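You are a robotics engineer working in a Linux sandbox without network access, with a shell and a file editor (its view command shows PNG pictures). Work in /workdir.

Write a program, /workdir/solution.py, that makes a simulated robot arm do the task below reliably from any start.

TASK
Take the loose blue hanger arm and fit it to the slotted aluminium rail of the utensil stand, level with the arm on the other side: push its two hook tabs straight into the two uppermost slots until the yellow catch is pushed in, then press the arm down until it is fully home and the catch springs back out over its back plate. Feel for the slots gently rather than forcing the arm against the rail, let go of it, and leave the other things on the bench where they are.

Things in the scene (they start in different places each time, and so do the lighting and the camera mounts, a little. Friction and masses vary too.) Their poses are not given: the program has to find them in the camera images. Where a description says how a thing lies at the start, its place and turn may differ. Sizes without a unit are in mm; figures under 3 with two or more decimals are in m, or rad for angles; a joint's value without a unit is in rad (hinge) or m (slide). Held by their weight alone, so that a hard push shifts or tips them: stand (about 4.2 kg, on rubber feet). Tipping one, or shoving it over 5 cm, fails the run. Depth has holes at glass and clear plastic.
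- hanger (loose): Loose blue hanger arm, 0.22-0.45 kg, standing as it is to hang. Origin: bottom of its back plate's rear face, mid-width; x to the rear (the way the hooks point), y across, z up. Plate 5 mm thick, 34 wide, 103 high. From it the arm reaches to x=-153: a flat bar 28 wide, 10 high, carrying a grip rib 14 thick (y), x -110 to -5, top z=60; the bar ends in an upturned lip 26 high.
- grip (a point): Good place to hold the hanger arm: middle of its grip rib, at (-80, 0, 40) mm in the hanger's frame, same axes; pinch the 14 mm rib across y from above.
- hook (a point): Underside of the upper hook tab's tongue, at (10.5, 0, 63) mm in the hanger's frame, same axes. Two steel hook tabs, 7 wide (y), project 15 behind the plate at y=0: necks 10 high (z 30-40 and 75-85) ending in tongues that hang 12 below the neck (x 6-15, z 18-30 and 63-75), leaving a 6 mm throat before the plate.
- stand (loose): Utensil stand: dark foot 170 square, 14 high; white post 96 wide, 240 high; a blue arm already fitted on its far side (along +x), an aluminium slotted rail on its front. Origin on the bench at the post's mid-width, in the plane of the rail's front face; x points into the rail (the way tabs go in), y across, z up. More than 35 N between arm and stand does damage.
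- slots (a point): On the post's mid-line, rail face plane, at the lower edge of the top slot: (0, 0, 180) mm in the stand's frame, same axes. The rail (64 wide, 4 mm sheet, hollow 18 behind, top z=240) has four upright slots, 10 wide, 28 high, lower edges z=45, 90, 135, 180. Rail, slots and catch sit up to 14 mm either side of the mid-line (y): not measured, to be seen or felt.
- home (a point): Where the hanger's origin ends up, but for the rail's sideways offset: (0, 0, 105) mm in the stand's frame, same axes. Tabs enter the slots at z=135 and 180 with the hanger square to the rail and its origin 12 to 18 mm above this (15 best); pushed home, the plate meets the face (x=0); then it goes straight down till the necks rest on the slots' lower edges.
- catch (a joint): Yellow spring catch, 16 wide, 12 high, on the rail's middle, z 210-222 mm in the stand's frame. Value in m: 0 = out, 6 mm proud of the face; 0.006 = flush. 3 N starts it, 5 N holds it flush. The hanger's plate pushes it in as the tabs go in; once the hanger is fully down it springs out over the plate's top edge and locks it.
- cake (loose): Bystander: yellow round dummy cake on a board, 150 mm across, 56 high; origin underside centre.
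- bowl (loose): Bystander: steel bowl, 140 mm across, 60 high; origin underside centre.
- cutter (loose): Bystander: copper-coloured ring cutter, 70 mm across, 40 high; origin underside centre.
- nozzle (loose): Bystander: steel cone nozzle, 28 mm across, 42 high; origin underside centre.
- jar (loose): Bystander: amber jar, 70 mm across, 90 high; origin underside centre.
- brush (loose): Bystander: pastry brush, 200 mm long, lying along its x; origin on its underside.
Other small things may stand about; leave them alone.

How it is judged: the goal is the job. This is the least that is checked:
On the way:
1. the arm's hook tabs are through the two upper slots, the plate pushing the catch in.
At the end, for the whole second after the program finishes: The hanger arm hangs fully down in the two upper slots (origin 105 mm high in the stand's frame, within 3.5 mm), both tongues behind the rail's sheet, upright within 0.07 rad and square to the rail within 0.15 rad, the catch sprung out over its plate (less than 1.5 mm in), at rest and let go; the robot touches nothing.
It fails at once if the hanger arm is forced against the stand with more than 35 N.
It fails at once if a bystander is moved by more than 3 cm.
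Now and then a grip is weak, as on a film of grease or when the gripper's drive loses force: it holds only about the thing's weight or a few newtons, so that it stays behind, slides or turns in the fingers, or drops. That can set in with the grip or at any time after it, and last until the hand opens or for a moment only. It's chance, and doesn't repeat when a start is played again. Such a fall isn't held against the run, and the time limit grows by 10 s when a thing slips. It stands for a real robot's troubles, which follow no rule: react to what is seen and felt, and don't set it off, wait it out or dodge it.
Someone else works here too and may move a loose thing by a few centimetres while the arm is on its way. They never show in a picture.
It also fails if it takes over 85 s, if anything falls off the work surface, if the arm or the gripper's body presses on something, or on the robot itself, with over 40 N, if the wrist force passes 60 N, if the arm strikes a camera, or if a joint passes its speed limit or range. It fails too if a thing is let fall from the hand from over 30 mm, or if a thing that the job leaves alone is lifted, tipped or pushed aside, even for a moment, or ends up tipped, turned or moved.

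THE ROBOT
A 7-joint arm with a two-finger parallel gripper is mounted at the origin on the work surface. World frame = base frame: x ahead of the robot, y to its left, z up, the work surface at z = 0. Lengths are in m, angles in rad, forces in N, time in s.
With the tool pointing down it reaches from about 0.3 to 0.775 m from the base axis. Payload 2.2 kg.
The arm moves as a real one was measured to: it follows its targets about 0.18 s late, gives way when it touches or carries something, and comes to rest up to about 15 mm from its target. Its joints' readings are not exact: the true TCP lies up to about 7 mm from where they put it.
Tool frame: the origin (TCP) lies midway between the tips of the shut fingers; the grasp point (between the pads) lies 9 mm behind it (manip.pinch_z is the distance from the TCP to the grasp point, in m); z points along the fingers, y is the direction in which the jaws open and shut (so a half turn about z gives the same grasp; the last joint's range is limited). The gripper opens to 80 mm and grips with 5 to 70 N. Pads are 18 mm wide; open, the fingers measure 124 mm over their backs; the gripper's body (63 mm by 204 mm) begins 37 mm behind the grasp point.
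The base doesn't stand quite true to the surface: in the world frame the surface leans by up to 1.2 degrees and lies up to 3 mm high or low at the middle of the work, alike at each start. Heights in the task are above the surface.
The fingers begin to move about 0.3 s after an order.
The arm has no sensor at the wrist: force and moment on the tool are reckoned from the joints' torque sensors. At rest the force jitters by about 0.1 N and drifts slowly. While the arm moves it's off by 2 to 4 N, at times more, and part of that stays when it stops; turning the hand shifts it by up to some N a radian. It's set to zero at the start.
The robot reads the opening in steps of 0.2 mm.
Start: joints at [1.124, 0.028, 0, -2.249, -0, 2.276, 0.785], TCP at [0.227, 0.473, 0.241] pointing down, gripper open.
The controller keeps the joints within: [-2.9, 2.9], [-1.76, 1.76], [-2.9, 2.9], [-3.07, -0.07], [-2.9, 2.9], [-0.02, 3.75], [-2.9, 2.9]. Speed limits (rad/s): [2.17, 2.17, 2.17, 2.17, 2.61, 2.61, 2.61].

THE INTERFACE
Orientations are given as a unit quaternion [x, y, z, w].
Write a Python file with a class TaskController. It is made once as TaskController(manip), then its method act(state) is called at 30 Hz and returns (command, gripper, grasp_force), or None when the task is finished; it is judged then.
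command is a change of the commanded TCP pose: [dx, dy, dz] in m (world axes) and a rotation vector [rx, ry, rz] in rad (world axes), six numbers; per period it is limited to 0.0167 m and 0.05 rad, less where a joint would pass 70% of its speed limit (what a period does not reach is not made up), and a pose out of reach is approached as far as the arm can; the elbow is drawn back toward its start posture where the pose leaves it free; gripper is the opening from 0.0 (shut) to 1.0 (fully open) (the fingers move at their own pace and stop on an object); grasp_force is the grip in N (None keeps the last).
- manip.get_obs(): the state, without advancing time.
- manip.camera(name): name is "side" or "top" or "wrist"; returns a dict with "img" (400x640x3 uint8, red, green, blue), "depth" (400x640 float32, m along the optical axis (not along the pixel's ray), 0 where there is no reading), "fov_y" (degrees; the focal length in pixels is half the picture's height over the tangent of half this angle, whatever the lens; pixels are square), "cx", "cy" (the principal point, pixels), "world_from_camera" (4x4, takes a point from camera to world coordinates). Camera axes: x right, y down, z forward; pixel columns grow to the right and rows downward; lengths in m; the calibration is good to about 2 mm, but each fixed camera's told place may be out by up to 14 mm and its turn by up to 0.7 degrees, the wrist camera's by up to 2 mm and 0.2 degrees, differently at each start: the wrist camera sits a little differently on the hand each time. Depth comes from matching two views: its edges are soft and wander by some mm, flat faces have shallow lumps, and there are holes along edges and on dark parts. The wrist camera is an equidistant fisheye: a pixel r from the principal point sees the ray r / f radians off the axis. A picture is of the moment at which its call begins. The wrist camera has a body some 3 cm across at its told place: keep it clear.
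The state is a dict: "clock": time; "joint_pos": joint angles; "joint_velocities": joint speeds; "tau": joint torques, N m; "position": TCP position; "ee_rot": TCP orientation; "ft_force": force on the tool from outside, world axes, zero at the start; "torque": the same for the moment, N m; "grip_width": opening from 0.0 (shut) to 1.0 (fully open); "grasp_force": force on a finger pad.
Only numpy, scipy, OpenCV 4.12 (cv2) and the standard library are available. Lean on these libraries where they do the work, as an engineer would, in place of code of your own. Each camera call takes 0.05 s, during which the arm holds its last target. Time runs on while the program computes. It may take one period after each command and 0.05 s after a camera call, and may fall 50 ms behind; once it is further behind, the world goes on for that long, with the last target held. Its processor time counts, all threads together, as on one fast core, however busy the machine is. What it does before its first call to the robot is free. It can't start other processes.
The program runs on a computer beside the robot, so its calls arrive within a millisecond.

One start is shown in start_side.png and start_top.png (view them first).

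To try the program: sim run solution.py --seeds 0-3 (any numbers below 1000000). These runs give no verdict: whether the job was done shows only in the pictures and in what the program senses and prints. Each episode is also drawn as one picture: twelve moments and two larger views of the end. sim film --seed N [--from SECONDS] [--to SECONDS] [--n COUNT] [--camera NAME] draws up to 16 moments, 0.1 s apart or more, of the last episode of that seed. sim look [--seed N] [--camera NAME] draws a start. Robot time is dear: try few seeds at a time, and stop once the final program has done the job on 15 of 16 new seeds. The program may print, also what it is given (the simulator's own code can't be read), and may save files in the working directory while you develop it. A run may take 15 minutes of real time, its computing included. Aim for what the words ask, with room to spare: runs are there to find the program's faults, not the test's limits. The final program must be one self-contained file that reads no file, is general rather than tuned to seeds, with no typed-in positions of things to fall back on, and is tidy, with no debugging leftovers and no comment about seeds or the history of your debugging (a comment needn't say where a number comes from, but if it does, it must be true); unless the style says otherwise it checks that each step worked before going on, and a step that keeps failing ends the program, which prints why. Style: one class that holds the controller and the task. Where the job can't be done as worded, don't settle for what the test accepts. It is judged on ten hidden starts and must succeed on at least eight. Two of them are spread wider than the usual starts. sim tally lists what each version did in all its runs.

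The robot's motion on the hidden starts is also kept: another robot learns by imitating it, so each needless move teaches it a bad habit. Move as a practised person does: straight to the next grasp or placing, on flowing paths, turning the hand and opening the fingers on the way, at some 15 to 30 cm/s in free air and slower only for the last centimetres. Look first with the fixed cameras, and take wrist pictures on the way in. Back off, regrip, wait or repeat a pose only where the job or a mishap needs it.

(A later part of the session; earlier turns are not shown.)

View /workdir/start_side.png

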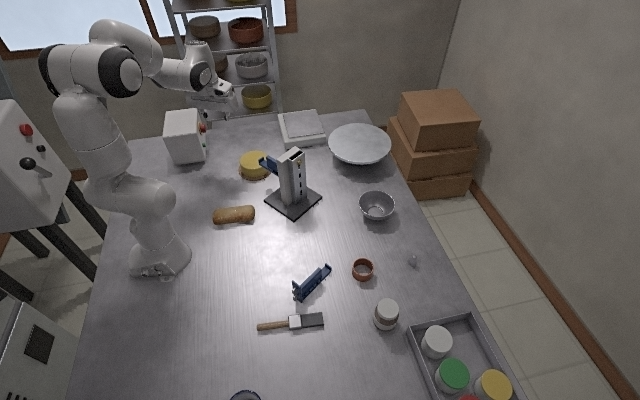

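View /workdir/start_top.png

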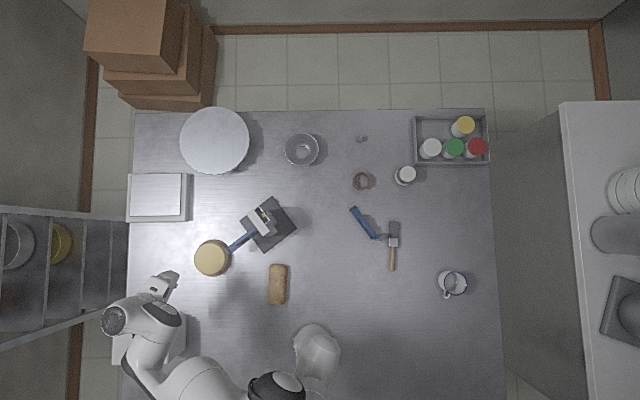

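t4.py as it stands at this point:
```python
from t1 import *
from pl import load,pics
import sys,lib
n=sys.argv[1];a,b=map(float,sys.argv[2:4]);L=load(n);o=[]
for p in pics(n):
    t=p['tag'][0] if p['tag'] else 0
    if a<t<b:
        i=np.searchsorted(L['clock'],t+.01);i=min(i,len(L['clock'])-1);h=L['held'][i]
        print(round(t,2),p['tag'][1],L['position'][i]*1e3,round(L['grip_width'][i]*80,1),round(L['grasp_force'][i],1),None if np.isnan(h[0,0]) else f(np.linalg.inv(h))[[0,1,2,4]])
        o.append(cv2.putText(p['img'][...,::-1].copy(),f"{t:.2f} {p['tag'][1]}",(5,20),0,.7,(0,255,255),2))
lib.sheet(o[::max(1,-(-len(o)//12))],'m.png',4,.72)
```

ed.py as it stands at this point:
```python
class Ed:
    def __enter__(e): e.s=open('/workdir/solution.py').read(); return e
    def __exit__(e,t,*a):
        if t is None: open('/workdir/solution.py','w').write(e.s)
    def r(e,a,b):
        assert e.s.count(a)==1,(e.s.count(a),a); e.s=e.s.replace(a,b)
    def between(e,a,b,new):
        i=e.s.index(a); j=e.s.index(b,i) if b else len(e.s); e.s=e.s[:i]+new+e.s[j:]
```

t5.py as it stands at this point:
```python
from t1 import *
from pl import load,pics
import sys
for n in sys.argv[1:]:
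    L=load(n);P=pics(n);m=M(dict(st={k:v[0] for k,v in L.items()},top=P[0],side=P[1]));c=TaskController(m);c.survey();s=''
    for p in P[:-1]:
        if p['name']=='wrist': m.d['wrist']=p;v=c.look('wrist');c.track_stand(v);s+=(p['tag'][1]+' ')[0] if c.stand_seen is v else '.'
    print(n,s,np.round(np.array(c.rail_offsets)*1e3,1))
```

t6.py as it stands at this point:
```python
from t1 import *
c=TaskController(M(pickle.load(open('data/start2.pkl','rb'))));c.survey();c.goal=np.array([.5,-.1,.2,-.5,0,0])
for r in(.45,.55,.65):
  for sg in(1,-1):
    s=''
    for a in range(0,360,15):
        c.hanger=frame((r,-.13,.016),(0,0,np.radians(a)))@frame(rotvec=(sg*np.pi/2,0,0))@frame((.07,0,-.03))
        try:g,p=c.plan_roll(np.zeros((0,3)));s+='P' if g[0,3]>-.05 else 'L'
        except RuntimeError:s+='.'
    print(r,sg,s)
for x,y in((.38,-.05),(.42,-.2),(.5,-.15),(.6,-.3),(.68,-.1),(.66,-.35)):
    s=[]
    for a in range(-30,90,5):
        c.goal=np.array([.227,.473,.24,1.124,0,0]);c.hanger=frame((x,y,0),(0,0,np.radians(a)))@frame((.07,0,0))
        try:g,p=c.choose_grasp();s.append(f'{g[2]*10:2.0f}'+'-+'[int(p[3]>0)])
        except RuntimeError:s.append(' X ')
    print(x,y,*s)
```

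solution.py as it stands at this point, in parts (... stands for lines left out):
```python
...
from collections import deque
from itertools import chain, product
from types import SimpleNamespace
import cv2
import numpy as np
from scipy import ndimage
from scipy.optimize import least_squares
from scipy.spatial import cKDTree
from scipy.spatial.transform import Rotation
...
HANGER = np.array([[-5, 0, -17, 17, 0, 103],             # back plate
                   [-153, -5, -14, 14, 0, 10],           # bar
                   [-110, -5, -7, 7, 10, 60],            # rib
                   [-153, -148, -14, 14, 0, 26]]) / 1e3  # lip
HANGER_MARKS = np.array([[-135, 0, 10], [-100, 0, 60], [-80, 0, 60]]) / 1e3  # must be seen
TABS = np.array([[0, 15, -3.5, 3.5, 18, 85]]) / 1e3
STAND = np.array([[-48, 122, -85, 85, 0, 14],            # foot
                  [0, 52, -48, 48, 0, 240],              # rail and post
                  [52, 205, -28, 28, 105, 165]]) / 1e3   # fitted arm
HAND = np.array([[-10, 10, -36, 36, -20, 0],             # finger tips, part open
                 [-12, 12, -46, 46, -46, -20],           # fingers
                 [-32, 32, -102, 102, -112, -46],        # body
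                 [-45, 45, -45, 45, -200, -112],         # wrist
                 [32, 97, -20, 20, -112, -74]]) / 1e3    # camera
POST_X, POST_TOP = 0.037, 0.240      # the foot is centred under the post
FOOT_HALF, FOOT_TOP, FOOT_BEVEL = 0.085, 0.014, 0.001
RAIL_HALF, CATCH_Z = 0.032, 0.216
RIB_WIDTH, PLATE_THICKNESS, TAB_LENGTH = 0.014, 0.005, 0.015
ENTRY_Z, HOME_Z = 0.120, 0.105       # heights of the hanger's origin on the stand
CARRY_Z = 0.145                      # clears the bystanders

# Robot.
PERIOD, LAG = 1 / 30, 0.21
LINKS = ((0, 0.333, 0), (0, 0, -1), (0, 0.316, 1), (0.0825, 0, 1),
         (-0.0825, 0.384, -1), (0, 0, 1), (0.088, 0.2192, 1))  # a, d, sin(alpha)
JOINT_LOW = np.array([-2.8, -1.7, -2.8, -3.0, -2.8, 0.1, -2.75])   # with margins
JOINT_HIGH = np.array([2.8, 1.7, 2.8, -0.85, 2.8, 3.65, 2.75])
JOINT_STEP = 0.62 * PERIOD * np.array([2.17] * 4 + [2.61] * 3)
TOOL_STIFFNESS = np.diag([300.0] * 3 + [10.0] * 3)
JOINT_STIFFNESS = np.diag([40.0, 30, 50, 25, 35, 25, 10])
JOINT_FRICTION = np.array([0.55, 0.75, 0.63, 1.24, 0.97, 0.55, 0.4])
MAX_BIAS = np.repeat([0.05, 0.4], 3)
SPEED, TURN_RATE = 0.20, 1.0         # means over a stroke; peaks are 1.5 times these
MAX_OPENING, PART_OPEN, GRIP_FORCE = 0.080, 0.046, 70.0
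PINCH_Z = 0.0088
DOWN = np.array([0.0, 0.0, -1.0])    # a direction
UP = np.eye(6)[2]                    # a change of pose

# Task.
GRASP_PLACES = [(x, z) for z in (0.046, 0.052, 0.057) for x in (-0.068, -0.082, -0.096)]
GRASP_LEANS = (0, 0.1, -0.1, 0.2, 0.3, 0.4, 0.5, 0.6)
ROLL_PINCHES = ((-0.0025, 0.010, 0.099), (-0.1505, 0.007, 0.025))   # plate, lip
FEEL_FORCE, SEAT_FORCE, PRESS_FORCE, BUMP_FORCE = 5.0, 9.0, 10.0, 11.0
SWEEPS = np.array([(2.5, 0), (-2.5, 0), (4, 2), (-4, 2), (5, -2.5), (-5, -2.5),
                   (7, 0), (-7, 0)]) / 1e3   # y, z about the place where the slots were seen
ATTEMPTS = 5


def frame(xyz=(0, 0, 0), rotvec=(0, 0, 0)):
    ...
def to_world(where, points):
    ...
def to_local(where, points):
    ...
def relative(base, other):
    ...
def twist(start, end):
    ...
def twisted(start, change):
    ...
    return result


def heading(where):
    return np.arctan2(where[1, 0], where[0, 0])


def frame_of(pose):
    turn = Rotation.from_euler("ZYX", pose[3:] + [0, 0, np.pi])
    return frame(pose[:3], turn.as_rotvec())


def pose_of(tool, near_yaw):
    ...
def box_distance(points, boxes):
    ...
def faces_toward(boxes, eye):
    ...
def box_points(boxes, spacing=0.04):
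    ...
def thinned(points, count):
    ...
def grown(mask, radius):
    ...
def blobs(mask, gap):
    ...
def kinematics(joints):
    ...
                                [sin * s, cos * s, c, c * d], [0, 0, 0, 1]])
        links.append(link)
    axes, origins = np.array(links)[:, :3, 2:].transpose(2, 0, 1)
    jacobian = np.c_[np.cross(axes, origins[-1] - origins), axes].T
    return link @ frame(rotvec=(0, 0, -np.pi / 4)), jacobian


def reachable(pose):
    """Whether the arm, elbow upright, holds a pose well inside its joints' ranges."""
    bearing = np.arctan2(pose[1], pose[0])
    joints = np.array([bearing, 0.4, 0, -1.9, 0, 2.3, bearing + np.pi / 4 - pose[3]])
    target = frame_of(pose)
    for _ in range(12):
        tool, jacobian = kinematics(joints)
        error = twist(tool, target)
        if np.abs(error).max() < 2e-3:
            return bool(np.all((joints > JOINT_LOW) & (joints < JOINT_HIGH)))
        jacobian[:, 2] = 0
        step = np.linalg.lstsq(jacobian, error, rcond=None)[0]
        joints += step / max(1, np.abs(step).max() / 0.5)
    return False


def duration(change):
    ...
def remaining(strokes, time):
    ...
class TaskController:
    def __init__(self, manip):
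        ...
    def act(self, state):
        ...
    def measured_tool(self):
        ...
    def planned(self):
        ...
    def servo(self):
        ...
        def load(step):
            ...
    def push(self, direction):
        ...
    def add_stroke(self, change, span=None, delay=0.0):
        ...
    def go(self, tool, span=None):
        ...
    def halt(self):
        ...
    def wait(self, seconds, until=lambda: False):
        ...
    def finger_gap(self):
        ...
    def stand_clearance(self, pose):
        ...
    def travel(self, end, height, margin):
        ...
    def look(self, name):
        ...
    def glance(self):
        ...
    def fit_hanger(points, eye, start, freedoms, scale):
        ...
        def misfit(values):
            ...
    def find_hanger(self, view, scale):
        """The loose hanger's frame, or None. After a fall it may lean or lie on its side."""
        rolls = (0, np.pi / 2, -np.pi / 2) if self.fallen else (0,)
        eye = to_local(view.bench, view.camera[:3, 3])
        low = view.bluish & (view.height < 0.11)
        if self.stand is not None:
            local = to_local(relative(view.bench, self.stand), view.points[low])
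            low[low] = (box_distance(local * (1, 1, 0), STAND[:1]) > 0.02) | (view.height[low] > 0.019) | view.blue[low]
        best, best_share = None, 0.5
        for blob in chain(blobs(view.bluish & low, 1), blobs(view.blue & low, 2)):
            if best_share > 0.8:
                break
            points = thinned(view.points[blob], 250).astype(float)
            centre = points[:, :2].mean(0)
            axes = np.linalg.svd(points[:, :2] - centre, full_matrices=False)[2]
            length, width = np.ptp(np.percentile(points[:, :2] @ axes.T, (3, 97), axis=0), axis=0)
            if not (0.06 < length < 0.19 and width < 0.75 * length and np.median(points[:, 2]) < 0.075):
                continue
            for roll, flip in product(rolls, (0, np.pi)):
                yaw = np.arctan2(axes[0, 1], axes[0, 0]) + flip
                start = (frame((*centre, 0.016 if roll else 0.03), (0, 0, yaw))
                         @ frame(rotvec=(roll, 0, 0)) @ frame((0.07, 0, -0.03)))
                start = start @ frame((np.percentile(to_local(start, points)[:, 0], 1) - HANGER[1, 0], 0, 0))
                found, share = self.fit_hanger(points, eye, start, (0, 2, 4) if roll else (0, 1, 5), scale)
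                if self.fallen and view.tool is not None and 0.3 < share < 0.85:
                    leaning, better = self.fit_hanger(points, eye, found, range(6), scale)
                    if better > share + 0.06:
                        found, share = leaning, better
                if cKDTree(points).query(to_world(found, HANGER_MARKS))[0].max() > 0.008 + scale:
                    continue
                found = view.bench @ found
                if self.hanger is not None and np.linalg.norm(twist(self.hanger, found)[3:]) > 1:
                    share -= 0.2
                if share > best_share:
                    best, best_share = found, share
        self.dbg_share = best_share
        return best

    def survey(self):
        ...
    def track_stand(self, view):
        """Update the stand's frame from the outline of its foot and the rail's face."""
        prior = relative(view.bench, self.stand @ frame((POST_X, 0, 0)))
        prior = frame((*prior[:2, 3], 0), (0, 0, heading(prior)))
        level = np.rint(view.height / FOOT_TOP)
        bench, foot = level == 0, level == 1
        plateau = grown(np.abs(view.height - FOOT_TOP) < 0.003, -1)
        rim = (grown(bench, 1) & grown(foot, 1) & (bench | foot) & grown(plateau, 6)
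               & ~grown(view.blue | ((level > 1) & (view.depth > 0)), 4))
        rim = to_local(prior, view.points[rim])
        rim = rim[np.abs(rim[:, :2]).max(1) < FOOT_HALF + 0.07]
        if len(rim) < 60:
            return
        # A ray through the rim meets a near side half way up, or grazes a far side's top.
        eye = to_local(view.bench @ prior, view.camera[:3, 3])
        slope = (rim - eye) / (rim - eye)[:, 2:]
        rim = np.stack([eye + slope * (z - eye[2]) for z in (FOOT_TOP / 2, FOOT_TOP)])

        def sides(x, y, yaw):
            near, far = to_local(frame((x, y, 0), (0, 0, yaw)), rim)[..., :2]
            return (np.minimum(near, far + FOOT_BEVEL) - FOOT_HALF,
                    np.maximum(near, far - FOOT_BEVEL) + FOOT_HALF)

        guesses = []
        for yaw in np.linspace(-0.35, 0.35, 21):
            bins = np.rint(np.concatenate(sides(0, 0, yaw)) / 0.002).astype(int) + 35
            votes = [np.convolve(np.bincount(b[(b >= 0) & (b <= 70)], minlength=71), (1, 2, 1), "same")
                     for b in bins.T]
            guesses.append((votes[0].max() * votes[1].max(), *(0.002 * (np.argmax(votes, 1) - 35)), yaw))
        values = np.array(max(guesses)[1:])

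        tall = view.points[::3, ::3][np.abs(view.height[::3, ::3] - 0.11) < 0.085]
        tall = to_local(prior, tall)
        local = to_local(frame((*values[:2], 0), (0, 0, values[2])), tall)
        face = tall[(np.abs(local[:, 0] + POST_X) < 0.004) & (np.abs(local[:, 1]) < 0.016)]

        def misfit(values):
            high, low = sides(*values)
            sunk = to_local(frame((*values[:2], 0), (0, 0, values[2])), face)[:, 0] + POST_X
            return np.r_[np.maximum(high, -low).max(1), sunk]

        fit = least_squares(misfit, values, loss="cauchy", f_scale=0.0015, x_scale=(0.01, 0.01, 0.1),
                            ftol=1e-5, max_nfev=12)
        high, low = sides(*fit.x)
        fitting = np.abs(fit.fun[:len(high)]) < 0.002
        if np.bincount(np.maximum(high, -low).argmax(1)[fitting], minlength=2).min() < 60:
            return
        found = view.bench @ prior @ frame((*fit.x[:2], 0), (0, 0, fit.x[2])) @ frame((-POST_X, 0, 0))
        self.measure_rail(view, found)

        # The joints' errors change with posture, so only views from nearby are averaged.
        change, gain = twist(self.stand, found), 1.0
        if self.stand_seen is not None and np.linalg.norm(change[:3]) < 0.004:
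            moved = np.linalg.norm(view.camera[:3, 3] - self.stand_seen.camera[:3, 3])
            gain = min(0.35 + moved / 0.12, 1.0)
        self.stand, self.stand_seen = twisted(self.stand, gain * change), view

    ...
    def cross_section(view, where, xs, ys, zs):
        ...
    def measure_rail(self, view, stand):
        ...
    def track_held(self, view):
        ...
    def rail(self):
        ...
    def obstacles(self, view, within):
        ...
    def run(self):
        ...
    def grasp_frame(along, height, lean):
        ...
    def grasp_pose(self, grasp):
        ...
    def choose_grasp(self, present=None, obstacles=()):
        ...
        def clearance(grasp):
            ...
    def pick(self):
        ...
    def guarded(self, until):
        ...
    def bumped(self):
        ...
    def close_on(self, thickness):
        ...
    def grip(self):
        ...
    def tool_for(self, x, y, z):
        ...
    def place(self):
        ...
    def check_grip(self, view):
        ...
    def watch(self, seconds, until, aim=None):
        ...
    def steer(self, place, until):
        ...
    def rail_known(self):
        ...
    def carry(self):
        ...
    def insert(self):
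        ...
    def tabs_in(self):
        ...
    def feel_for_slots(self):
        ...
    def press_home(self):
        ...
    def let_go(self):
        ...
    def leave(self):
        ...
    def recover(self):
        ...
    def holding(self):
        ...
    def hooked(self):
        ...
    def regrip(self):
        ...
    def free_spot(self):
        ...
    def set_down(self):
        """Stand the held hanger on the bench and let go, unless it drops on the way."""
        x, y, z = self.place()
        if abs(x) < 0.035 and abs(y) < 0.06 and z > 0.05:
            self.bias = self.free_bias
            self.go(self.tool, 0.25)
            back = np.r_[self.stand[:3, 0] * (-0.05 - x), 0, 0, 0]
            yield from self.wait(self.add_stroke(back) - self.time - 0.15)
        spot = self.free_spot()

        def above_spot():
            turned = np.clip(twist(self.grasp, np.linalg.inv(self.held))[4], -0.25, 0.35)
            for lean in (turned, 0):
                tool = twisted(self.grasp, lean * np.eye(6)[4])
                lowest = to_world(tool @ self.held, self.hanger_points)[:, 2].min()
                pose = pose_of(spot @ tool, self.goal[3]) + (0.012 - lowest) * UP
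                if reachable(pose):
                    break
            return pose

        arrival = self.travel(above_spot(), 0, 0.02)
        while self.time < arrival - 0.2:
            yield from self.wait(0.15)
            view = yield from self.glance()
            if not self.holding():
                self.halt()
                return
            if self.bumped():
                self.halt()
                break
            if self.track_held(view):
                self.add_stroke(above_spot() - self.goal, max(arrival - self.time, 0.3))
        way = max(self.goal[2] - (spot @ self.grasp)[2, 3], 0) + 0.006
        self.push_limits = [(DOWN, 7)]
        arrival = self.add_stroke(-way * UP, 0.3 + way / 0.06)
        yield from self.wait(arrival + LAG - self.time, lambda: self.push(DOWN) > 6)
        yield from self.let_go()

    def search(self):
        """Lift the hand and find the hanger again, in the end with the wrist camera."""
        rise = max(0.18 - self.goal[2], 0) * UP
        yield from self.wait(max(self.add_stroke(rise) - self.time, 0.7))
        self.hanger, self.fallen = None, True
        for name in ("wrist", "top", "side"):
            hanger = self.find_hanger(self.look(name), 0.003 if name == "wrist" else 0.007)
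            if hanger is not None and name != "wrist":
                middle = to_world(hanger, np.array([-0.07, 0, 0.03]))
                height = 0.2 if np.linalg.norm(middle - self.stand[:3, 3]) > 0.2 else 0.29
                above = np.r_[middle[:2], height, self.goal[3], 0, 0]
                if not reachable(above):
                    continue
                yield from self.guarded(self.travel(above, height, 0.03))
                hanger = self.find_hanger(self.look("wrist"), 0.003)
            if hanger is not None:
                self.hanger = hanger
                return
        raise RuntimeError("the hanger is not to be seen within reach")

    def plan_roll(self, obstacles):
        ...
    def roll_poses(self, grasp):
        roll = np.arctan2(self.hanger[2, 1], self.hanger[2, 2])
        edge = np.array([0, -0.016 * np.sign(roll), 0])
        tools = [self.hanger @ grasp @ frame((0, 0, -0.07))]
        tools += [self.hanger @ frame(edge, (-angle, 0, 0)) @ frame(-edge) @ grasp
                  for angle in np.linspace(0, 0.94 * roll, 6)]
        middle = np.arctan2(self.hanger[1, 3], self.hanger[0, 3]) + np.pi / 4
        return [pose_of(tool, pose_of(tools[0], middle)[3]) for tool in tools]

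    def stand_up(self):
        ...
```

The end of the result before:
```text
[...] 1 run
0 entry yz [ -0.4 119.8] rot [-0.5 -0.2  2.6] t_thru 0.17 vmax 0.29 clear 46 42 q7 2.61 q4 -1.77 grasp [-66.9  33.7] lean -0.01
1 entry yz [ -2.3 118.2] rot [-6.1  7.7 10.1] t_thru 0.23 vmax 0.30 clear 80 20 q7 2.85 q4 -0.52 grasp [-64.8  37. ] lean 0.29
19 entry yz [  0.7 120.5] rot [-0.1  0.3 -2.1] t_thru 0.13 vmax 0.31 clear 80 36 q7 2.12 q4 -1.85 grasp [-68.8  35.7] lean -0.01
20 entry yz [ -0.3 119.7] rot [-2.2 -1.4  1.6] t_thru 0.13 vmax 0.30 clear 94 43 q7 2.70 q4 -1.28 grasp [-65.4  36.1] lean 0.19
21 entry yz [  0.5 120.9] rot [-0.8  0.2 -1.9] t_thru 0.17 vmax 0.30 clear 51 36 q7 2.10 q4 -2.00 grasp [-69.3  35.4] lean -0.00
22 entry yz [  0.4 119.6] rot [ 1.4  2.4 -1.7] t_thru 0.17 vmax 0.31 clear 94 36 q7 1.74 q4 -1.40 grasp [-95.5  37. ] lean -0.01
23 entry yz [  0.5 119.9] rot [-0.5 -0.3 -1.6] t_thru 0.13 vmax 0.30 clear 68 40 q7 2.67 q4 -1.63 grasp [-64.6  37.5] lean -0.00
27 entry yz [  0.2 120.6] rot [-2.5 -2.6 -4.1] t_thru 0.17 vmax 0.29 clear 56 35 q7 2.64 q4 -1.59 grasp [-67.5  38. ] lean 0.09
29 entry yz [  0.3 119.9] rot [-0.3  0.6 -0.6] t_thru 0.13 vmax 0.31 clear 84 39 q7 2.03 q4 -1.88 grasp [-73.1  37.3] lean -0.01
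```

```bash
cd /workdir; python3 t4.py 27 7.2 11.4; sed -n '600,860p' solution.py
```

View /workdir/m.png

```text
7.42 carry [658.19 -54.57 185.67] 13.6 70.0 [-66.31  -0.66  36.21   5.98]
7.7 carry [681.36 -24.53 175.53] 13.6 70.0 [-66.29  -0.66  36.22   5.99]
7.98 carry [681.6  -10.45 166.76] 13.6 70.0 [-66.16  -0.66  42.57   9.03]
8.2 recover/set_down [672.86  -9.67 162.63] 13.6 70.0 [-66.18  -0.66  42.54   8.93]
8.42 recover/set_down [654.16 -36.43 161.71] 13.6 70.0 [-66.19  -0.66  42.56   8.93]
8.63 recover/set_down [625.62 -80.62 143.67] 13.6 70.0 [-66.2   -0.66  42.53   8.88]
8.85 recover/set_down [ 599.27 -105.46  108.71] 13.6 70.0 [-66.18  -0.66  42.58   8.9 ]
9.07 recover/set_down [ 593.53 -104.29   75.45] 13.6 70.0 [-66.2   -0.7   42.58   8.89]
10.28 recover [ 602.83 -103.94   43.94] 34.2 0.0 None
11.33 regrip/grip [ 603.42 -107.1    40.03] 13.6 70.0 [-67.54  -0.6   37.99   5.93]
            return False
        # The two edges of the bar's free end give the sideways place.
        across = np.linspace(-0.018, 0.018, 361)
        colours = self.cross_section(view, view.tool @ held, np.linspace(-0.14, -0.12, 30), across, HANGER[1, 5])
        if colours is not None:
            edge = np.linalg.norm(ndimage.gaussian_filter1d(colours, 3, axis=0, order=1), axis=1)
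            held = held @ frame((0, across[140 + np.argmax(edge[:-280] * edge[280:])], 0))
        change = twist(self.held, held)
        steady = self.first_held is not None and np.linalg.norm(change[:3]) < 0.0015
        self.held = twisted(self.held, 0.4 * change) if steady else held
        if self.first_held is None:
            self.first_held = held
        return True

    def rail(self):
        """The stand's frame, moved sideways onto the slots."""
        return self.stand @ frame((0, np.median(self.rail_offsets or 0), 0))

    def obstacles(self, view, within):
        """Points of other things within some distance of the hanger, in the world."""
        depth, window = cv2.medianBlur(view.depth, 3), np.ones((5, 5), np.uint8)
        smooth = cv2.morphologyEx(depth, cv2.MORPH_GRADIENT, window) < 0.015
        mask = smooth & view.raised & (view.height > 0.02) & ~grown(view.blue, 3)
        points = to_world(view.bench, view.points[::4, ::4][mask[::4, ::4]])
        points = points[to_local(view.tool, points)[:, 2] > 0.01]
        gap = box_distance(to_local(self.hanger, points), np.r_[HANGER, TABS])
        return thinned(points[(gap > 0.008) & (gap < within)], int(3000 * within))

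    # -------------------------------------------------------------------- task

    def run(self):
        """Do the steps in turn. A step that goes wrong raises RuntimeError."""
        self.survey()
        self.track_stand(self.look("wrist"))
        steps = (self.pick, self.carry, self.insert)
        for attempt in range(1, ATTEMPTS + 1):
            try:
                for step in (*steps, self.press_home, self.leave):
                    yield from step()
                print("The hanger arm is home and the catch is out.")
                return
            except RuntimeError as trouble:
                print(f"Attempt {attempt} ended at {self.state['clock']:.1f} s: {trouble}.")
            steps = yield from self.recover()
        raise RuntimeError(f"the job failed {ATTEMPTS} times")

    @staticmethod
    def grasp_frame(along, height, lean):
        """The tool in the hanger's frame, its camera away from the hooks."""
        return frame((along, 0, height), (0, np.pi - lean, 0)) @ frame((0, 0, PINCH_Z))

    def grasp_pose(self, grasp):
        """The pose for a grasp of the hanger where it is, or None if out of reach."""
        tool = self.hanger @ self.grasp_frame(*grasp)
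        middle = np.arctan2(tool[1, 3], tool[0, 3]) + np.pi / 4
        poses = (pose_of(tool, near) for near in (self.goal[3], middle - 1, middle + 1))
        return next(filter(reachable, poses), None)

    def choose_grasp(self, present=None, obstacles=()):
        """A grasp (place along the rib, height, lean) and its pose.

        The hand leans where the last joint cannot turn far enough, and shifts
        along or up the rib where something stands too close.
        """
        def clearance(grasp):
            if len(obstacles) < 5:
                return 0.008
            local = to_local(self.hanger @ self.grasp_frame(*grasp), obstacles)
            return min(np.sort(box_distance(local, HAND))[2], 0.008)

        present = present or (*GRASP_PLACES[0], 0)
        for lean in (present[2], *GRASP_LEANS):
            grasp = max(((*place, lean) for place in (present[:2], *GRASP_PLACES)), key=clearance)
            pose = self.grasp_pose(grasp)
            if pose is not None:
                return grasp, pose
        raise RuntimeError("the hanger is out of reach")

    def pick(self):
        """Reach for the rib, following the hanger in wrist pictures, and grip it."""
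        grasp, pose = self.choose_grasp()
        hover = 0.045 * UP
        arrival = self.travel(pose + hover, 0.13, 0.045)
        self.opening = PART_OPEN
        last_seen = -np.inf
        while self.time < arrival - 0.3:
            left = arrival - 0.3 - self.time
            yield from self.wait(0.45 if left > 1.6 else min(0.13, left))
            view = yield from self.glance()
            hanger = self.find_hanger(view, 0.003)
            yield
            self.track_stand(view)
            if hanger is not None:
                self.hanger, last_seen = hanger, self.time
                grasp, pose = self.choose_grasp(grasp, self.obstacles(view, 0.13))
                change = pose + hover - self.goal
                if abs(change[3]) > 1:
                    raise RuntimeError("the hanger has been turned")
                end = self.add_stroke(change, max(duration(change), min(left - 0.3, 1.0)))
                if np.linalg.norm(change[:2]) > 0.006 or np.linalg.norm(change[3:]) > 0.08:
                    arrival = max(arrival, end + 0.1)
        if self.time - last_seen > 0.6:
            raise RuntimeError("the hanger is not under the hand")

        self.grasp = self.grasp_frame(*grasp)
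        arrival = self.add_stroke(-hover, 0.75)
        yield from self.wait(0.2)
        hanger = self.find_hanger((yield from self.glance()), 0.003)
        if hanger is not None:
            self.hanger = hanger
            if np.linalg.norm((hanger @ self.grasp)[:3, 3] - self.goal[:3]) > 0.012:
                raise RuntimeError("the hanger has been moved")
            self.go(hanger @ self.grasp, arrival - self.time)
        yield from self.guarded(arrival - 0.15)
        yield from self.grip()

    def guarded(self, until):
        """Go on until some time, unless the hand meets something."""
        if (yield from self.wait(until - self.time, self.bumped)):
            raise RuntimeError("the hand met something")

    def bumped(self):
        return np.linalg.norm(self.force - self.free_force) > BUMP_FORCE

    def close_on(self, thickness):
        self.opening = 0.0
        yield from self.wait(1.4, lambda: self.state["grasp_force"] > 0.5
                             and self.finger_gap() < thickness + 0.0015)
        if abs(self.finger_gap() - thickness) > 0.003:
            raise RuntimeError("the fingers did not close on the hanger")

    def grip(self):
        """Close on the rib and see how the hanger sits in the hand."""
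        yield from self.close_on(RIB_WIDTH)
        self.held, self.first_held = np.linalg.inv(self.grasp), None
        if not self.track_held((yield from self.glance())):
            self.held = None
            raise RuntimeError("the hanger is not seen in the hand")

    def tool_for(self, x, y, z):
        """The tool frame that holds the hanger square at a place in the rail's frame."""
        return self.rail() @ frame((x, y, z)) @ np.linalg.inv(self.held)

    def place(self):
        """Where the hanger's origin is in the rail's frame."""
        hanger = self.hanger if self.held is None else self.tool @ self.held
        return relative(self.rail(), hanger)[:3, 3]

    def check_grip(self, view):
        if not self.holding():
            raise RuntimeError("the hanger is no longer in the hand")
        seen = self.track_held(view)
        slip = twist(np.linalg.inv(self.first_held), np.linalg.inv(self.held))
        if not seen or np.linalg.norm(slip[:3]) > 0.003 or np.linalg.norm(slip[3:]) > 0.07:
            raise RuntimeError("the hanger slipped in the fingers")

    def watch(self, seconds, until, aim=None):
        """Wait with an eye on the grip, and keep aiming at a place if one is given."""
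        end, next_look = self.time + seconds, self.time + 0.15
        while self.time < end and not until():
            if self.time < next_look:
                yield
                continue
            view = yield from self.glance()
            next_look = self.time + 0.2
            self.check_grip(view)
            if aim is not None:
                self.track_stand(view)
                self.go(self.tool_for(*aim), np.clip(end - self.time, 0.45, 0.9))
        return until()

    def steer(self, place, until):
        """Carry the hanger toward a place until some time."""
        if (yield from self.watch(until - self.time, self.bumped, place)):
            raise RuntimeError("the hanger met something on the way")

    def rail_known(self):
        return bool(self.rail_offsets) and self.time - self.stand_seen.time < 0.6

    def carry(self):
        """Lift the hanger and bring it before the rail, at the height to enter."""
        middle = np.arctan2(self.stand[1, 3], self.stand[0, 3]) + np.pi / 4
        for standoff in (0.075, 0.06, 0.05, 0.04):
            place = (-standoff, 0, CARRY_Z)
            pose = pose_of(self.tool_for(*place), middle)
            if reachable(pose):
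                break
        arrival = self.travel(pose, pose[2], 0.03)
        yield from self.steer(place, arrival - 0.55)
        yield from self.watch(1.0, self.rail_known, place)
        if not self.rail_known():
            # The hand hides the rail from straight ahead, so look from the robot's side.
            side = np.sign(to_local(self.stand, np.zeros(3))[1])
            place = (-standoff, 0.11 * side, CARRY_Z + 0.02)
            yield from self.steer(place, self.go(self.tool_for(*place)) + 0.3)
        if not self.rail_known():
            raise RuntimeError("the rail is not seen")
        place = (-0.03, 0, ENTRY_Z)
        yield from self.steer(place, self.go(self.tool_for(*place), 1.1) - 0.35)

    def insert(self):
        """Push the tabs through the slots until the plate holds the catch in."""
        place, inward = (0.006, 0, ENTRY_Z), self.stand[:3, 0]
        self.go(self.tool_for(*place), 1.9)
        yield from self.steer(place, self.time + 0.55)
        yield from self.wait(0.7, lambda: self.place()[0] > -TAB_LENGTH - 0.002)
        self.push_limits = [(inward, SEAT_FORCE)]
        yield from self.wait(1.2, lambda: self.tabs_in() or self.push(inward) > FEEL_FORCE)
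        if not self.tabs_in():
            yield from self.feel_for_slots()

        self.push_limits = [(inward, SEAT_FORCE + 3)]
        self.go(self.tool_for(0.012, *self.place()[1:]), 0.7)
        # The harder the plate is felt to press, the less exactly it need be seen on the face.
        if not (yield from self.watch(3.0, lambda: self.place()[0] > np.interp(
                self.push(inward), (3, 6, SEAT_FORCE + 1), (0.005, -0.0005, -0.003)))):
            raise RuntimeError("the plate does not meet the rail")

    def tabs_in(self):
        return self.place()[0] > 0.004 - TAB_LENGTH

    def feel_for_slots(self):
        """Slide the tabs lightly over the rail, in widening sweeps, until they drop in."""
        self.halt()
        self.push_limits = [(self.stand[:3, 0], FEEL_FORCE)]
        for y, z in SWEEPS * (-1 if self.place()[1] > 0 else 1, 1):
            span = 0.3 + abs(y - self.place()[1]) / 0.008
            self.go(self.tool_for(0.008 - TAB_LENGTH, y, ENTRY_Z + z), span)
            if (yield from self.watch(span + 0.2, self.tabs_in)):
                self.halt()
                return
        raise RuntimeError("the tabs do not find the slots")

    def press_home(self):
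        """Slide the hanger down the rail until its necks rest in the slots."""
        self.push_limits = [(self.stand[:3, 0], SEAT_FORCE), (DOWN, PRESS_FORCE + 3)]
        self.go(self.tool_for(0.012, self.place()[1], HOME_Z - 0.008), 0.9)
        if not (yield from self.watch(3.0, lambda: self.place()[2] - HOME_Z < np.interp(
                self.push(DOWN), (3, 6, PRESS_FORCE + 1), (-0.01, 0.0012, 0.003)))):
            raise RuntimeError("the hanger does not go fully down")
        self.check_grip((yield from self.glance()))

    def let_go(self):
        """Stop pressing and open the fingers."""
        self.hanger, self.held = self.tool @ self.held, None
        self.push_limits = []
        self.halt()
        self.go(self.tool, 0.25)
        self.opening = PART_OPEN
        end, unloaded = self.time + 1.5, self.free_bias * (1 - UP)
        while self.finger_gap() < RIB_WIDTH + 0.006:
            if self.time > end:
                raise RuntimeError("the fingers do not open")
            self.bias += 0.2 * (unloaded - self.bias)
            self.drag *= 0.5
            yield

    def leave(self):
        """Let go, lift the hand away and see that the hanger is home under the catch."""
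        yield from self.let_go()
        away = self.stand[:3, :3] @ (-0.012, 0, 0.125)
```

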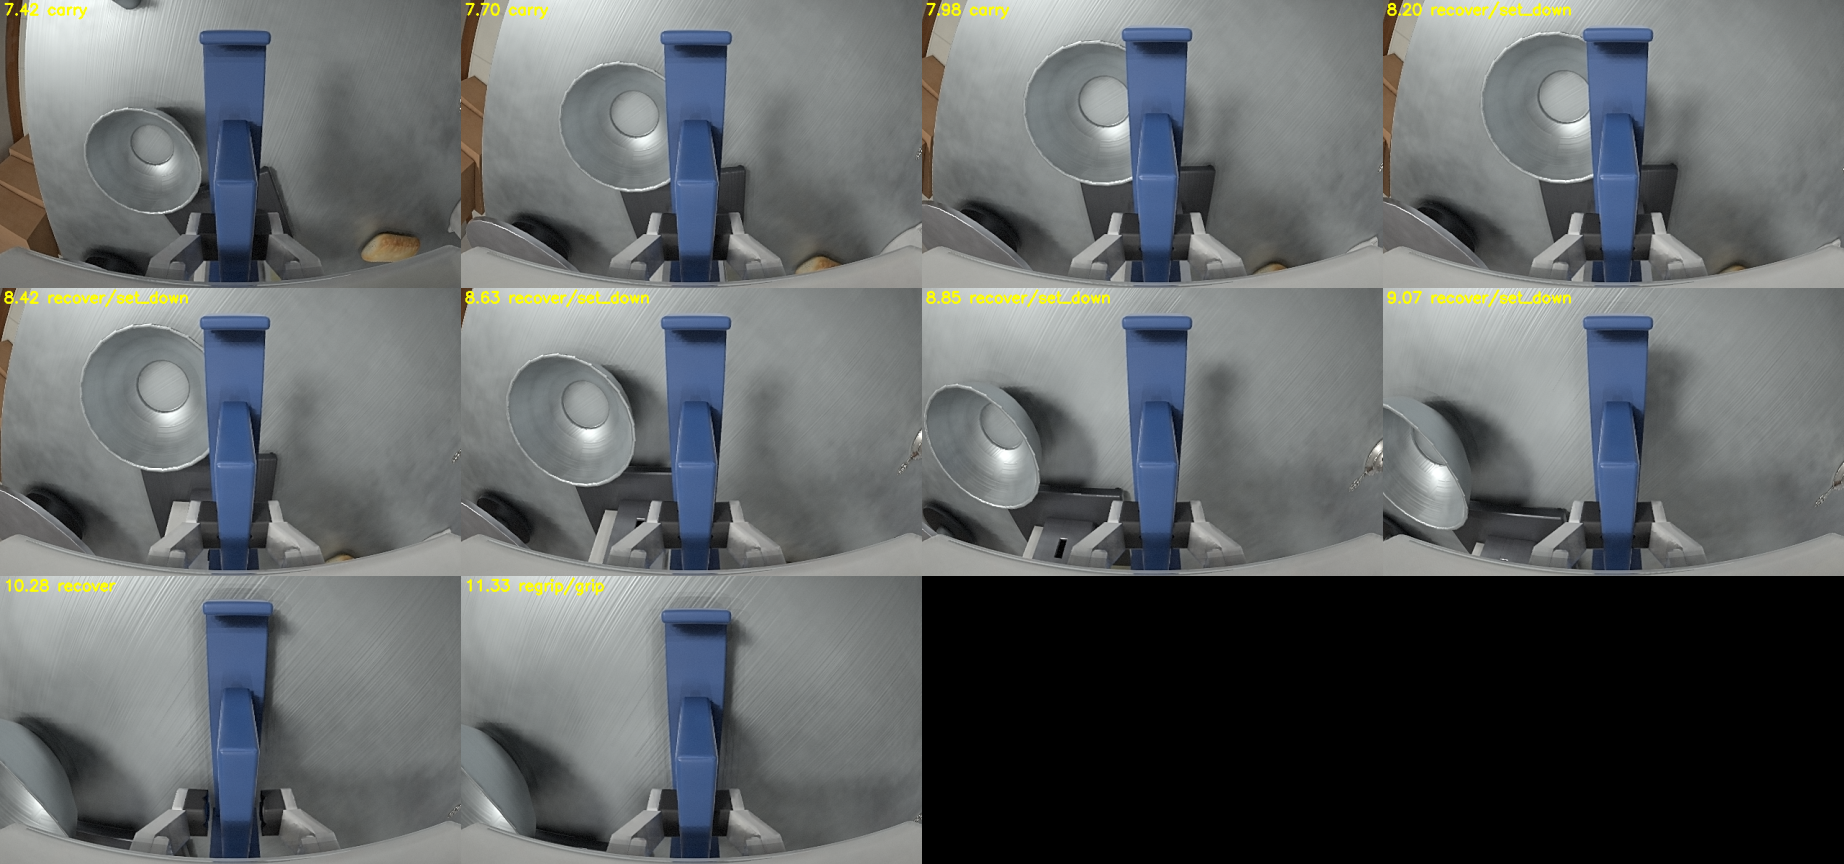

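```bash
cd /workdir; python3 - <<'E'
from ed import Ed
with Ed() as e:
    e.r("0.1, -2.75])","0.1, -2.85])");e.r("-0.85, 2.8, 3.65, 2.75]","-0.8, 2.8, 3.65, 2.8]")
    e.r("def reachable(pose):","def reachable(pose, spare=0.0):")
    e.r("np.all((joints > JOINT_LOW) & (joints < JOINT_HIGH))","np.all((joints > JOINT_LOW + spare) & (joints < JOINT_HIGH - spare))")
    e.r("(0, 0.1, -0.1, 0.2, 0.3, 0.4, 0.5, 0.6)","(0, 0.1, 0.2, 0.3, 0.4, 0.5, 0.6, 0.7)")
    e.between("    def grasp_pose(","    def pick(",'''    def choose_grasp(self, present=None, obstacles=np.zeros((0, 3))):
        """A grasp (place along the rib, height, lean) and its pose.

        The hand leans where the last joint cannot turn far enough, and shifts
        along or up the rib where something stands too close.
        """
        rib_end = np.array([[HANGER[2, 0], y, HANGER[2, 5]] for y in (-0.007, 0, 0.007)])
        nearby = np.r_[to_local(self.hanger, obstacles), rib_end]

        def clearance(grasp):
            gaps = box_distance(to_local(self.grasp_frame(*grasp), nearby), HAND)
            return min(np.sort(gaps)[2], 0.008)

        spare = 0.0 if present else 0.08   # a first choice rests on a rough heading
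        present = present or (*GRASP_PLACES[0], 0)
        for lean in (present[2], *GRASP_LEANS):
            grasp = max(((*place, lean) for place in (present[:2], *GRASP_PLACES)), key=clearance)
            tool = self.hanger @ self.grasp_frame(*grasp)
            for yaw in (self.goal[3], middle_yaw(tool) - 1, middle_yaw(tool) + 1):
                pose = pose_of(tool, yaw)
                if reachable(pose, spare):
                    return grasp, pose
        raise RuntimeError("the hanger is out of reach")

''')
    e.r("def frame_of(pose):",'''def middle_yaw(where):
    """The tool's yaw at a place when the last joint is in the middle of its range."""
    return np.arctan2(where[1, 3], where[0, 3]) + np.pi / 4


def frame_of(pose):''')
    e.r('''        middle = np.arctan2(self.hanger[1, 3], self.hanger[0, 3]) + np.pi / 4
        return [pose_of(tool, pose_of(tools[0], middle)[3]) for tool in tools]''','''        yaw = pose_of(tools[0], middle_yaw(self.hanger))[3]
        return [pose_of(tool, yaw) for tool in tools]''')
    e.r("        arrival = self.travel(pose + hover, 0.13, 0.045)\n","        above = np.all(np.abs(pose - self.goal) < (0.03, 0.03, np.inf, 0.3, 0.3, 0.3))\n        arrival = self.travel(pose + hover, 0 if above else 0.13, 0.045)\n")
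    e.r("        last_seen = -np.inf\n","        last_seen, deadline = -np.inf, arrival + 3\n")
    e.r('''                if abs(change[3]) > 1:
                    raise RuntimeError("the hanger has been turned")''','''                if abs(change[3]) > 1 or self.time > deadline:
                    raise RuntimeError("the hand cannot follow the hanger")''')
    e.r("self.held, self.first_held = np.linalg.inv(self.grasp), None","self.held, self.steady_held, self.slips = np.linalg.inv(self.grasp), None, 0")
    e.s=e.s.replace("first_held","steady_held")
    e.r("self.steady_held = None        # the same, just after gripping\n","self.steady_held = None       # the same, just after gripping or the last slip\n        self.slips = 0\n        self.aim = None               # where in the rail's frame the hanger is headed\n")
    e.between("    def check_grip(","    def let_go(",'''    def aim_at(self, place, span=None):
        """Head the hanger for a place in the rail's frame; returns when it will be there."""
        self.aim = place
        return self.go(self.tool_for(*place), span)

    def check_grip(self, view):
        """Whether the hanger has slipped a little; a grip that is failing ends the step."""
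        if not self.holding():
            raise RuntimeError("the hanger is no longer in the hand")
        if not self.track_held(view):
            raise RuntimeError("the hanger is not seen in the hand")
        grasp = np.linalg.inv(self.held)
        slip = twist(np.linalg.inv(self.steady_held), grasp)
        if np.linalg.norm(slip[:3]) < 0.0015 and np.linalg.norm(slip[3:]) < 0.04:
            return False
        self.steady_held, self.slips = self.held, self.slips + 1
        along, _, up, _, turn, _ = twist(self.grasp, grasp)
        sound = abs(along) < 0.01 and up > -0.01 and grasp[2, 3] < 0.048 and -0.06 < turn < 0.15
        if self.slips > 2 or not sound:
            raise RuntimeError("the hanger is slipping in the fingers")
        print(f"The hanger slipped a little at {self.state['clock']:.1f} s; going on.")
        return True

    def watch(self, seconds, until):
        """Wait with an eye on the grip and, before contact, on the stand, correcting the aim."""
        end, next_look = self.time + seconds, self.time + 0.15
        while self.time < end and not until():
            if self.time < next_look and self.holding():
                yield
                continue
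            view = yield from self.glance()
            next_look = self.time + 0.2
            if self.check_grip(view) or not self.push_limits:
                self.track_stand(view)
                self.aim_at(self.aim, np.clip(end - self.time, 0.45, 0.8))
        return until()

    def steer(self, until):
        """Carry the hanger on toward its aim until some time."""
        if (yield from self.watch(until - self.time, self.bumped)):
            raise RuntimeError("the hanger met something on the way")

    def rail_known(self):
        return bool(self.rail_offsets) and self.time - self.stand_seen.time < 0.6

    def pose_before_rail(self):
        """Aim as far before the rail as the arm reaches, up to a hand's breadth."""
        for standoff in (0.075, 0.06, 0.05, 0.04):
            self.aim = (-standoff, 0, CARRY_Z)
            pose = pose_of(self.tool_for(*self.aim), middle_yaw(self.stand))
            if reachable(pose):
                break
        return pose

    def carry(self):
        """Lift the hanger and bring it before the rail, at the height to enter."""
        pose = self.pose_before_rail()
        if pose[4] > 0.07 and not reachable(pose):
            yield from self.grip_upright()
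            pose = self.pose_before_rail()
        yield from self.steer(self.travel(pose, pose[2], 0.03) - 0.55)
        if not (yield from self.watch(1.0, self.rail_known)):
            # The hand hides the rail from straight ahead, so look from the robot's side.
            side = np.sign(to_local(self.stand, np.zeros(3))[1])
            yield from self.steer(self.aim_at((self.aim[0], 0.11 * side, CARRY_Z + 0.02)) + 0.3)
        if not self.rail_known():
            raise RuntimeError("the rail is not seen")
        yield from self.steer(self.aim_at((-0.03, 0, ENTRY_Z), 1.1) - 0.35)

    def grip_upright(self):
        """Turn the hanger, stand it down and grip it anew: a leaning hand cannot reach the rail."""
        self.add_stroke(0.11 * UP)
        yield from self.guarded(self.add_stroke(0.9 * np.eye(6)[3], delay=0.4) - 0.4)
        yield from self.set_down()
        if self.held is not None:
            raise RuntimeError("the hanger is no longer in the hand")
        self.grasp = self.grasp_frame(*GRASP_PLACES[0], 0)
        yield from self.regrip()

    def insert(self):
        """Push the tabs through the slots until the plate holds the catch in."""
        inward = self.stand[:3, 0]
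        self.aim_at((0.006, 0, ENTRY_Z), 1.9)
        yield from self.steer(self.time + 0.55)
        yield from self.wait(0.7, lambda: self.place()[0] > -TAB_LENGTH - 0.002)
        self.push_limits = [(inward, SEAT_FORCE)]
        yield from self.wait(1.2, lambda: self.tabs_in() or self.push(inward) > FEEL_FORCE)
        self.check_grip((yield from self.glance()))
        if not self.tabs_in():
            yield from self.feel_for_slots()

        self.push_limits = [(inward, SEAT_FORCE + 3)]
        self.aim_at((0.012, *self.place()[1:]), 0.7)
        if not (yield from self.watch(3.0, lambda: self.stopped(inward, -self.place()[0], 0.0005))):
            raise RuntimeError("the plate does not meet the rail")

    def tabs_in(self):
        return self.place()[0] > 0.004 - TAB_LENGTH

    def stopped(self, direction, gap, tolerance):
        """Whether the hanger is against a stop: the firmer the push, the less the gap counts."""
        return gap < np.interp(self.push(direction), (3, 6, 10), (-0.008, tolerance, 0.003))

    def feel_for_slots(self):
        """Slide the tabs lightly over the rail, in widening sweeps, until they drop in."""
        self.halt()
        self.push_limits = [(self.stand[:3, 0], FEEL_FORCE)]
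        for y, z in SWEEPS * (-1 if self.place()[1] > 0 else 1, 1):
            span = 0.3 + abs(y - self.place()[1]) / 0.008
            self.aim_at((0.008 - TAB_LENGTH, y, ENTRY_Z + z), span)
            if (yield from self.watch(span + 0.2, self.tabs_in)):
                self.halt()
                return
        raise RuntimeError("the tabs do not find the slots")

    def press_home(self):
        """Slide the hanger down the rail until its necks rest in the slots."""
        self.push_limits = [(self.stand[:3, 0], SEAT_FORCE), (DOWN, PRESS_FORCE)]
        self.aim_at((0.012, self.place()[1], HOME_Z - 0.008), 0.9)
        yield from self.watch(3.0, lambda: self.stopped(DOWN, self.place()[2] - HOME_Z, 0.0012))
        self.check_grip((yield from self.glance()))
        if self.place()[2] > HOME_Z + 0.003:
            raise RuntimeError("the hanger does not go fully down")

''')
    e.r("5.0, 9.0, 10.0, 11.0","5.0, 9.0, 13.0, 11.0")
    e.r("            yield from self.wait(0.15)\n            view","            yield from self.wait(0.15, lambda: self.bumped() or not self.holding())\n            view")
    e.r("        rolls = (0, np.pi / 2, -np.pi / 2) if self.fallen else (0,)","        upright = not self.fallen or (self.hanger is not None and self.hanger[2, 2] > 0.8)\n        rolls = (0,) if upright else (0, np.pi / 2, -np.pi / 2)")
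    e.between("    def search(self):",'        for name in ("wrist", "top", "side")','''    def search(self):
        """Find the hanger again once it has settled, lifting the hand if need be."""
        yield from self.wait(0.5)
        self.hanger, self.fallen = None, True
        hanger = self.find_hanger(self.look("wrist"), 0.003)
        if hanger is not None and hanger[2, 2] > 0.8:
            self.hanger = hanger
            return
        yield from self.wait(self.add_stroke(max(0.2 - self.goal[2], 0) * UP) - self.time + LAG)
''')
    # foot partly hidden
    e.between("        guesses = []","        values = np.array(max",'''        guesses, shifts = [], np.linspace(-0.07, 0.07, 71)
        for yaw in np.linspace(-0.35, 0.35, 21):
            counts = [np.histogram(s, 71, (-0.071, 0.071))[0] for s in np.concatenate(sides(0, 0, yaw)).T]
            votes = ndimage.convolve1d(counts, (1, 2, 1)) + 50 * (np.abs(shifts) < 0.001)
            guesses.append((votes.max(1).prod(), *shifts[votes.argmax(1)], yaw))
''')
    e.between("        if np.bincount(np.maximum(high","        found = view.bench @ prior",'''        ends, flanks = np.bincount(np.maximum(high, -low).argmax(1)[fitting], minlength=2)
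        if min(ends, flanks) < 60:
            # With the foot's front hidden, its sides can still confirm a known place.
            if self.stand_seen is None or flanks < 150 or abs(fit.x[1]) > 0.004:
                return
            fit.x[0] = 0
''')
E
python3 t5.py 3 6 12 13 22 27; python3 t6.py | tail -6
cat > x_weak.py <<'E'
_D=TaskController
class TaskController(_D):
    """test only: mishaps"""
    t0=None;over=False
    def act(s,st):
        r=super().act(st)
        if r is None: return r
        c,g,f=r
        if s.t0 is None and s.ph.startswith(PH): s.t0=st['clock']+DT
        if s.t0 and st['clock']>s.t0 and not s.over:
            if g>0:s.over=True
            elif MODE=='weak': f=5.
            elif st['clock']<s.t0+DUR: g=.22
        return c,g,f
E
t(){ (echo "PH,DT,MODE,DUR='$2',$3,'$4',$5"; cat x_weak.py) > x.py; echo "== $*"; ./dev.sh $1 x.py | grep -v '^1 run'; }
./dev.sh 1; t 24 carry 1.0 weak 0; t 25 press_home 0 weak 0; t 26 carry 0 open 0.5; t 30 insert 0 open 0.4
```

```text
3  pppppppppp....ccccccciiiipppp [-12.2 -11.4 -11.  -11.3 -11.7]
6  ppppppppppp..cccccccccccccccccciiiipppp [13.8 13.9 14.2 13.9 13.8 14.2 13.7]
12  pp.pppppp.................cccciiiipppp [-4.4 -3.7 -4.5 -3.5 -4.  -4.3]
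13  ppppppppppp.....cccccccccccciiiipppp [-11.8 -12.1 -12.1 -11.8 -11.9 -12.1 -12.3 -11.9 -12.5 -12.8 -13. ]
22  pppp.............cccccciiiipppp [ 0.6 -1.  -1.4]
27  pp.ppppppp....ccccccrrrrr....cccciiiipppp [12.2 12.4 12.  12.6 12.4]
0.38 -0.05  0+  0+  0+  0+  0+  0+  0+  0+  0+  0+  2-  2-  1-  1-  1-  1-  1-  1-  1-  0-  0-  0-  0-  0-
0.42 -0.2  0+  0+  0+  0+  0+  0+  4+  2-  2-  2-  2-  2-  1-  1-  1-  0-  0-  0-  0-  0-  0-  0-  0-  0-
0.5 -0.15  0+  0+  0+  0+  0+  0+  0+  0+  3-  3-  3-  2-  2-  2-  1-  1-  1-  0-  0-  0-  0-  0-  0-  0-
0.6 -0.3  0+  0+  0+  0+  0+  0+  5-  4-  4-  4-  3-  3-  2-  1-  1-  0-  0-  0-  0-  0-  0-  0-  0-  0-
0.68 -0.1  0+  0+  0+  0+  0+  0+  0+  0+  0+  0+  5-  4-  4-  4-  3-  3-  2-  1-  1-  0-  0-  0-  0-  0-
0.66 -0.35  0+  0+  0+  0+  0+  0+  6-  5-  5-  4-  4-  3-  2-  2-  1-  0-  0-  0-  0-  0-  0-  0-  0-  0-
seed 1: ran (19.13 s, 0.08 s of it while the program computed)
  peaks : {'wrist_N': 13.1, 'joint_speed': 0.47}
  printed:
    The hanger arm is home and the catch is out.
    ID 8eb2a9 pick/grip@5.5 carry/grip_upright@6.2 carry/grip_upright/set_down@7.2 carry/grip_upright/set_down/let_go@8.9 carry/grip_upright/regrip@9.3 carry/grip_upright/regrip/grip@9.9 carry@10.6 insert@13.4 press_home@15.3 leave/let_go@16.2 leave@16.7 @17.7
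    slots 2 -5.29 0.04 [104.8, 114.0, -5.8]
seed 1 drawn, picture: /workdir/pics/film_67_1.png
1 run
== 24 carry 1.0 weak 0
seed 24: ran (20.93 s, 0.1 s of it while the program computed)
  peaks : {'wrist_N': 11.31, 'joint_speed': 0.35}; upsets: ['hanger was moved 35 mm at 2.2 s']
  printed:
    The hanger slipped a little at 8.5 s; going on.
    The hanger slipped a little at 9.1 s; going on.
    Attempt 1 ended at 9.4 s: the hanger is slipping in the fingers.
    The hanger arm is home and the catch is out.
    ID 4a7a5b pick/grip@4.0 carry@4.7 insert@6.8 press_home@8.7 recover/set_down@9.4 recover/set_down/let_go@11.5 recover@11.9 regrip@12.0 regrip/grip@12.5 carry@13.2 insert@14.9 insert/feel_for_slots@16.3 insert@16.5 press_home@17.1 leave/let_go@18.0 leave@18.4 @19.5
    slots 6 1.74 0.35 [103.9, 109.0, -6.2]
seed 24 drawn, picture: /workdir/pics/film_68_24.png
== 25 press_home 0 weak 0
seed 25: ran (21.98 s, 0.1 s of it while the program computed)
  peaks : {'wrist_N': 10.36, 'joint_speed': 0.58}
  printed:
    The hanger slipped a little at 9.1 s; going on.
    The hanger slipped a little at 9.6 s; going on.
    Attempt 1 ended at 9.9 s: the hanger is slipping in the fingers.
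    The hanger arm is home and the catch is out.
    ID 0c4685 pick/grip@4.3 carry@5.0 insert@7.0 press_home@8.8 recover/set_down@9.9 recover/set_down/let_go@12.6 recover@13.0 regrip@13.0 regrip/grip@13.7 carry@14.4 insert@16.2 press_home@18.1 leave/let_go@19.0 leave@19.5 @20.5
    slots 9 -13.72 0.36 [104.2, 111.0, -6.0]
seed 25 drawn, picture: /workdir/pics/film_69_25.png
== 26 carry 0 open 0.5
seed 26: ran (19.02 s, 0.07 s of it while the program computed)
  peaks : {'wrist_N': 16.17, 'joint_speed': 0.54}
  printed:
    Attempt 1 ended at 6.1 s: the hanger is slipping in the fingers.
    The hanger arm is home and the catch is out.
    ID 707327 pick/grip@4.9 carry@5.6 recover/set_down@6.1 recover/set_down/let_go@7.3 recover@7.9 regrip@7.9 regrip/grip@8.3 carry@9.1 insert@13.3 press_home@15.2 leave/let_go@16.1 leave@16.6 @17.6
    slots 3 8.87 0.24 [104.6, 122.0, -5.8]
seed 26 drawn, picture: /workdir/pics/film_70_26.png
== 30 insert 0 open 0.4
seed 30: ran (18.73 s, 0.2 s of it while the program computed)
  peaks : {'wrist_N': 9.8, 'joint_speed': 0.54}
  printed:
    Attempt 1 ended at 8.8 s: the hanger is not seen in the hand.
    The hanger arm is home and the catch is out.
    ID ad1f2e pick/grip@4.3 carry@5.0 insert@8.3 recover/set_down@8.8 recover/search@9.2 pick@9.8 pick/grip@11.1 carry@11.8 insert@13.0 press_home@14.9 leave/let_go@15.8 leave@16.3 @17.3
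    slots 3 7.91 0.3 [103.7, 98.0, -6.5]
seed 30 drawn, picture: /workdir/pics/film_71_30.png
```

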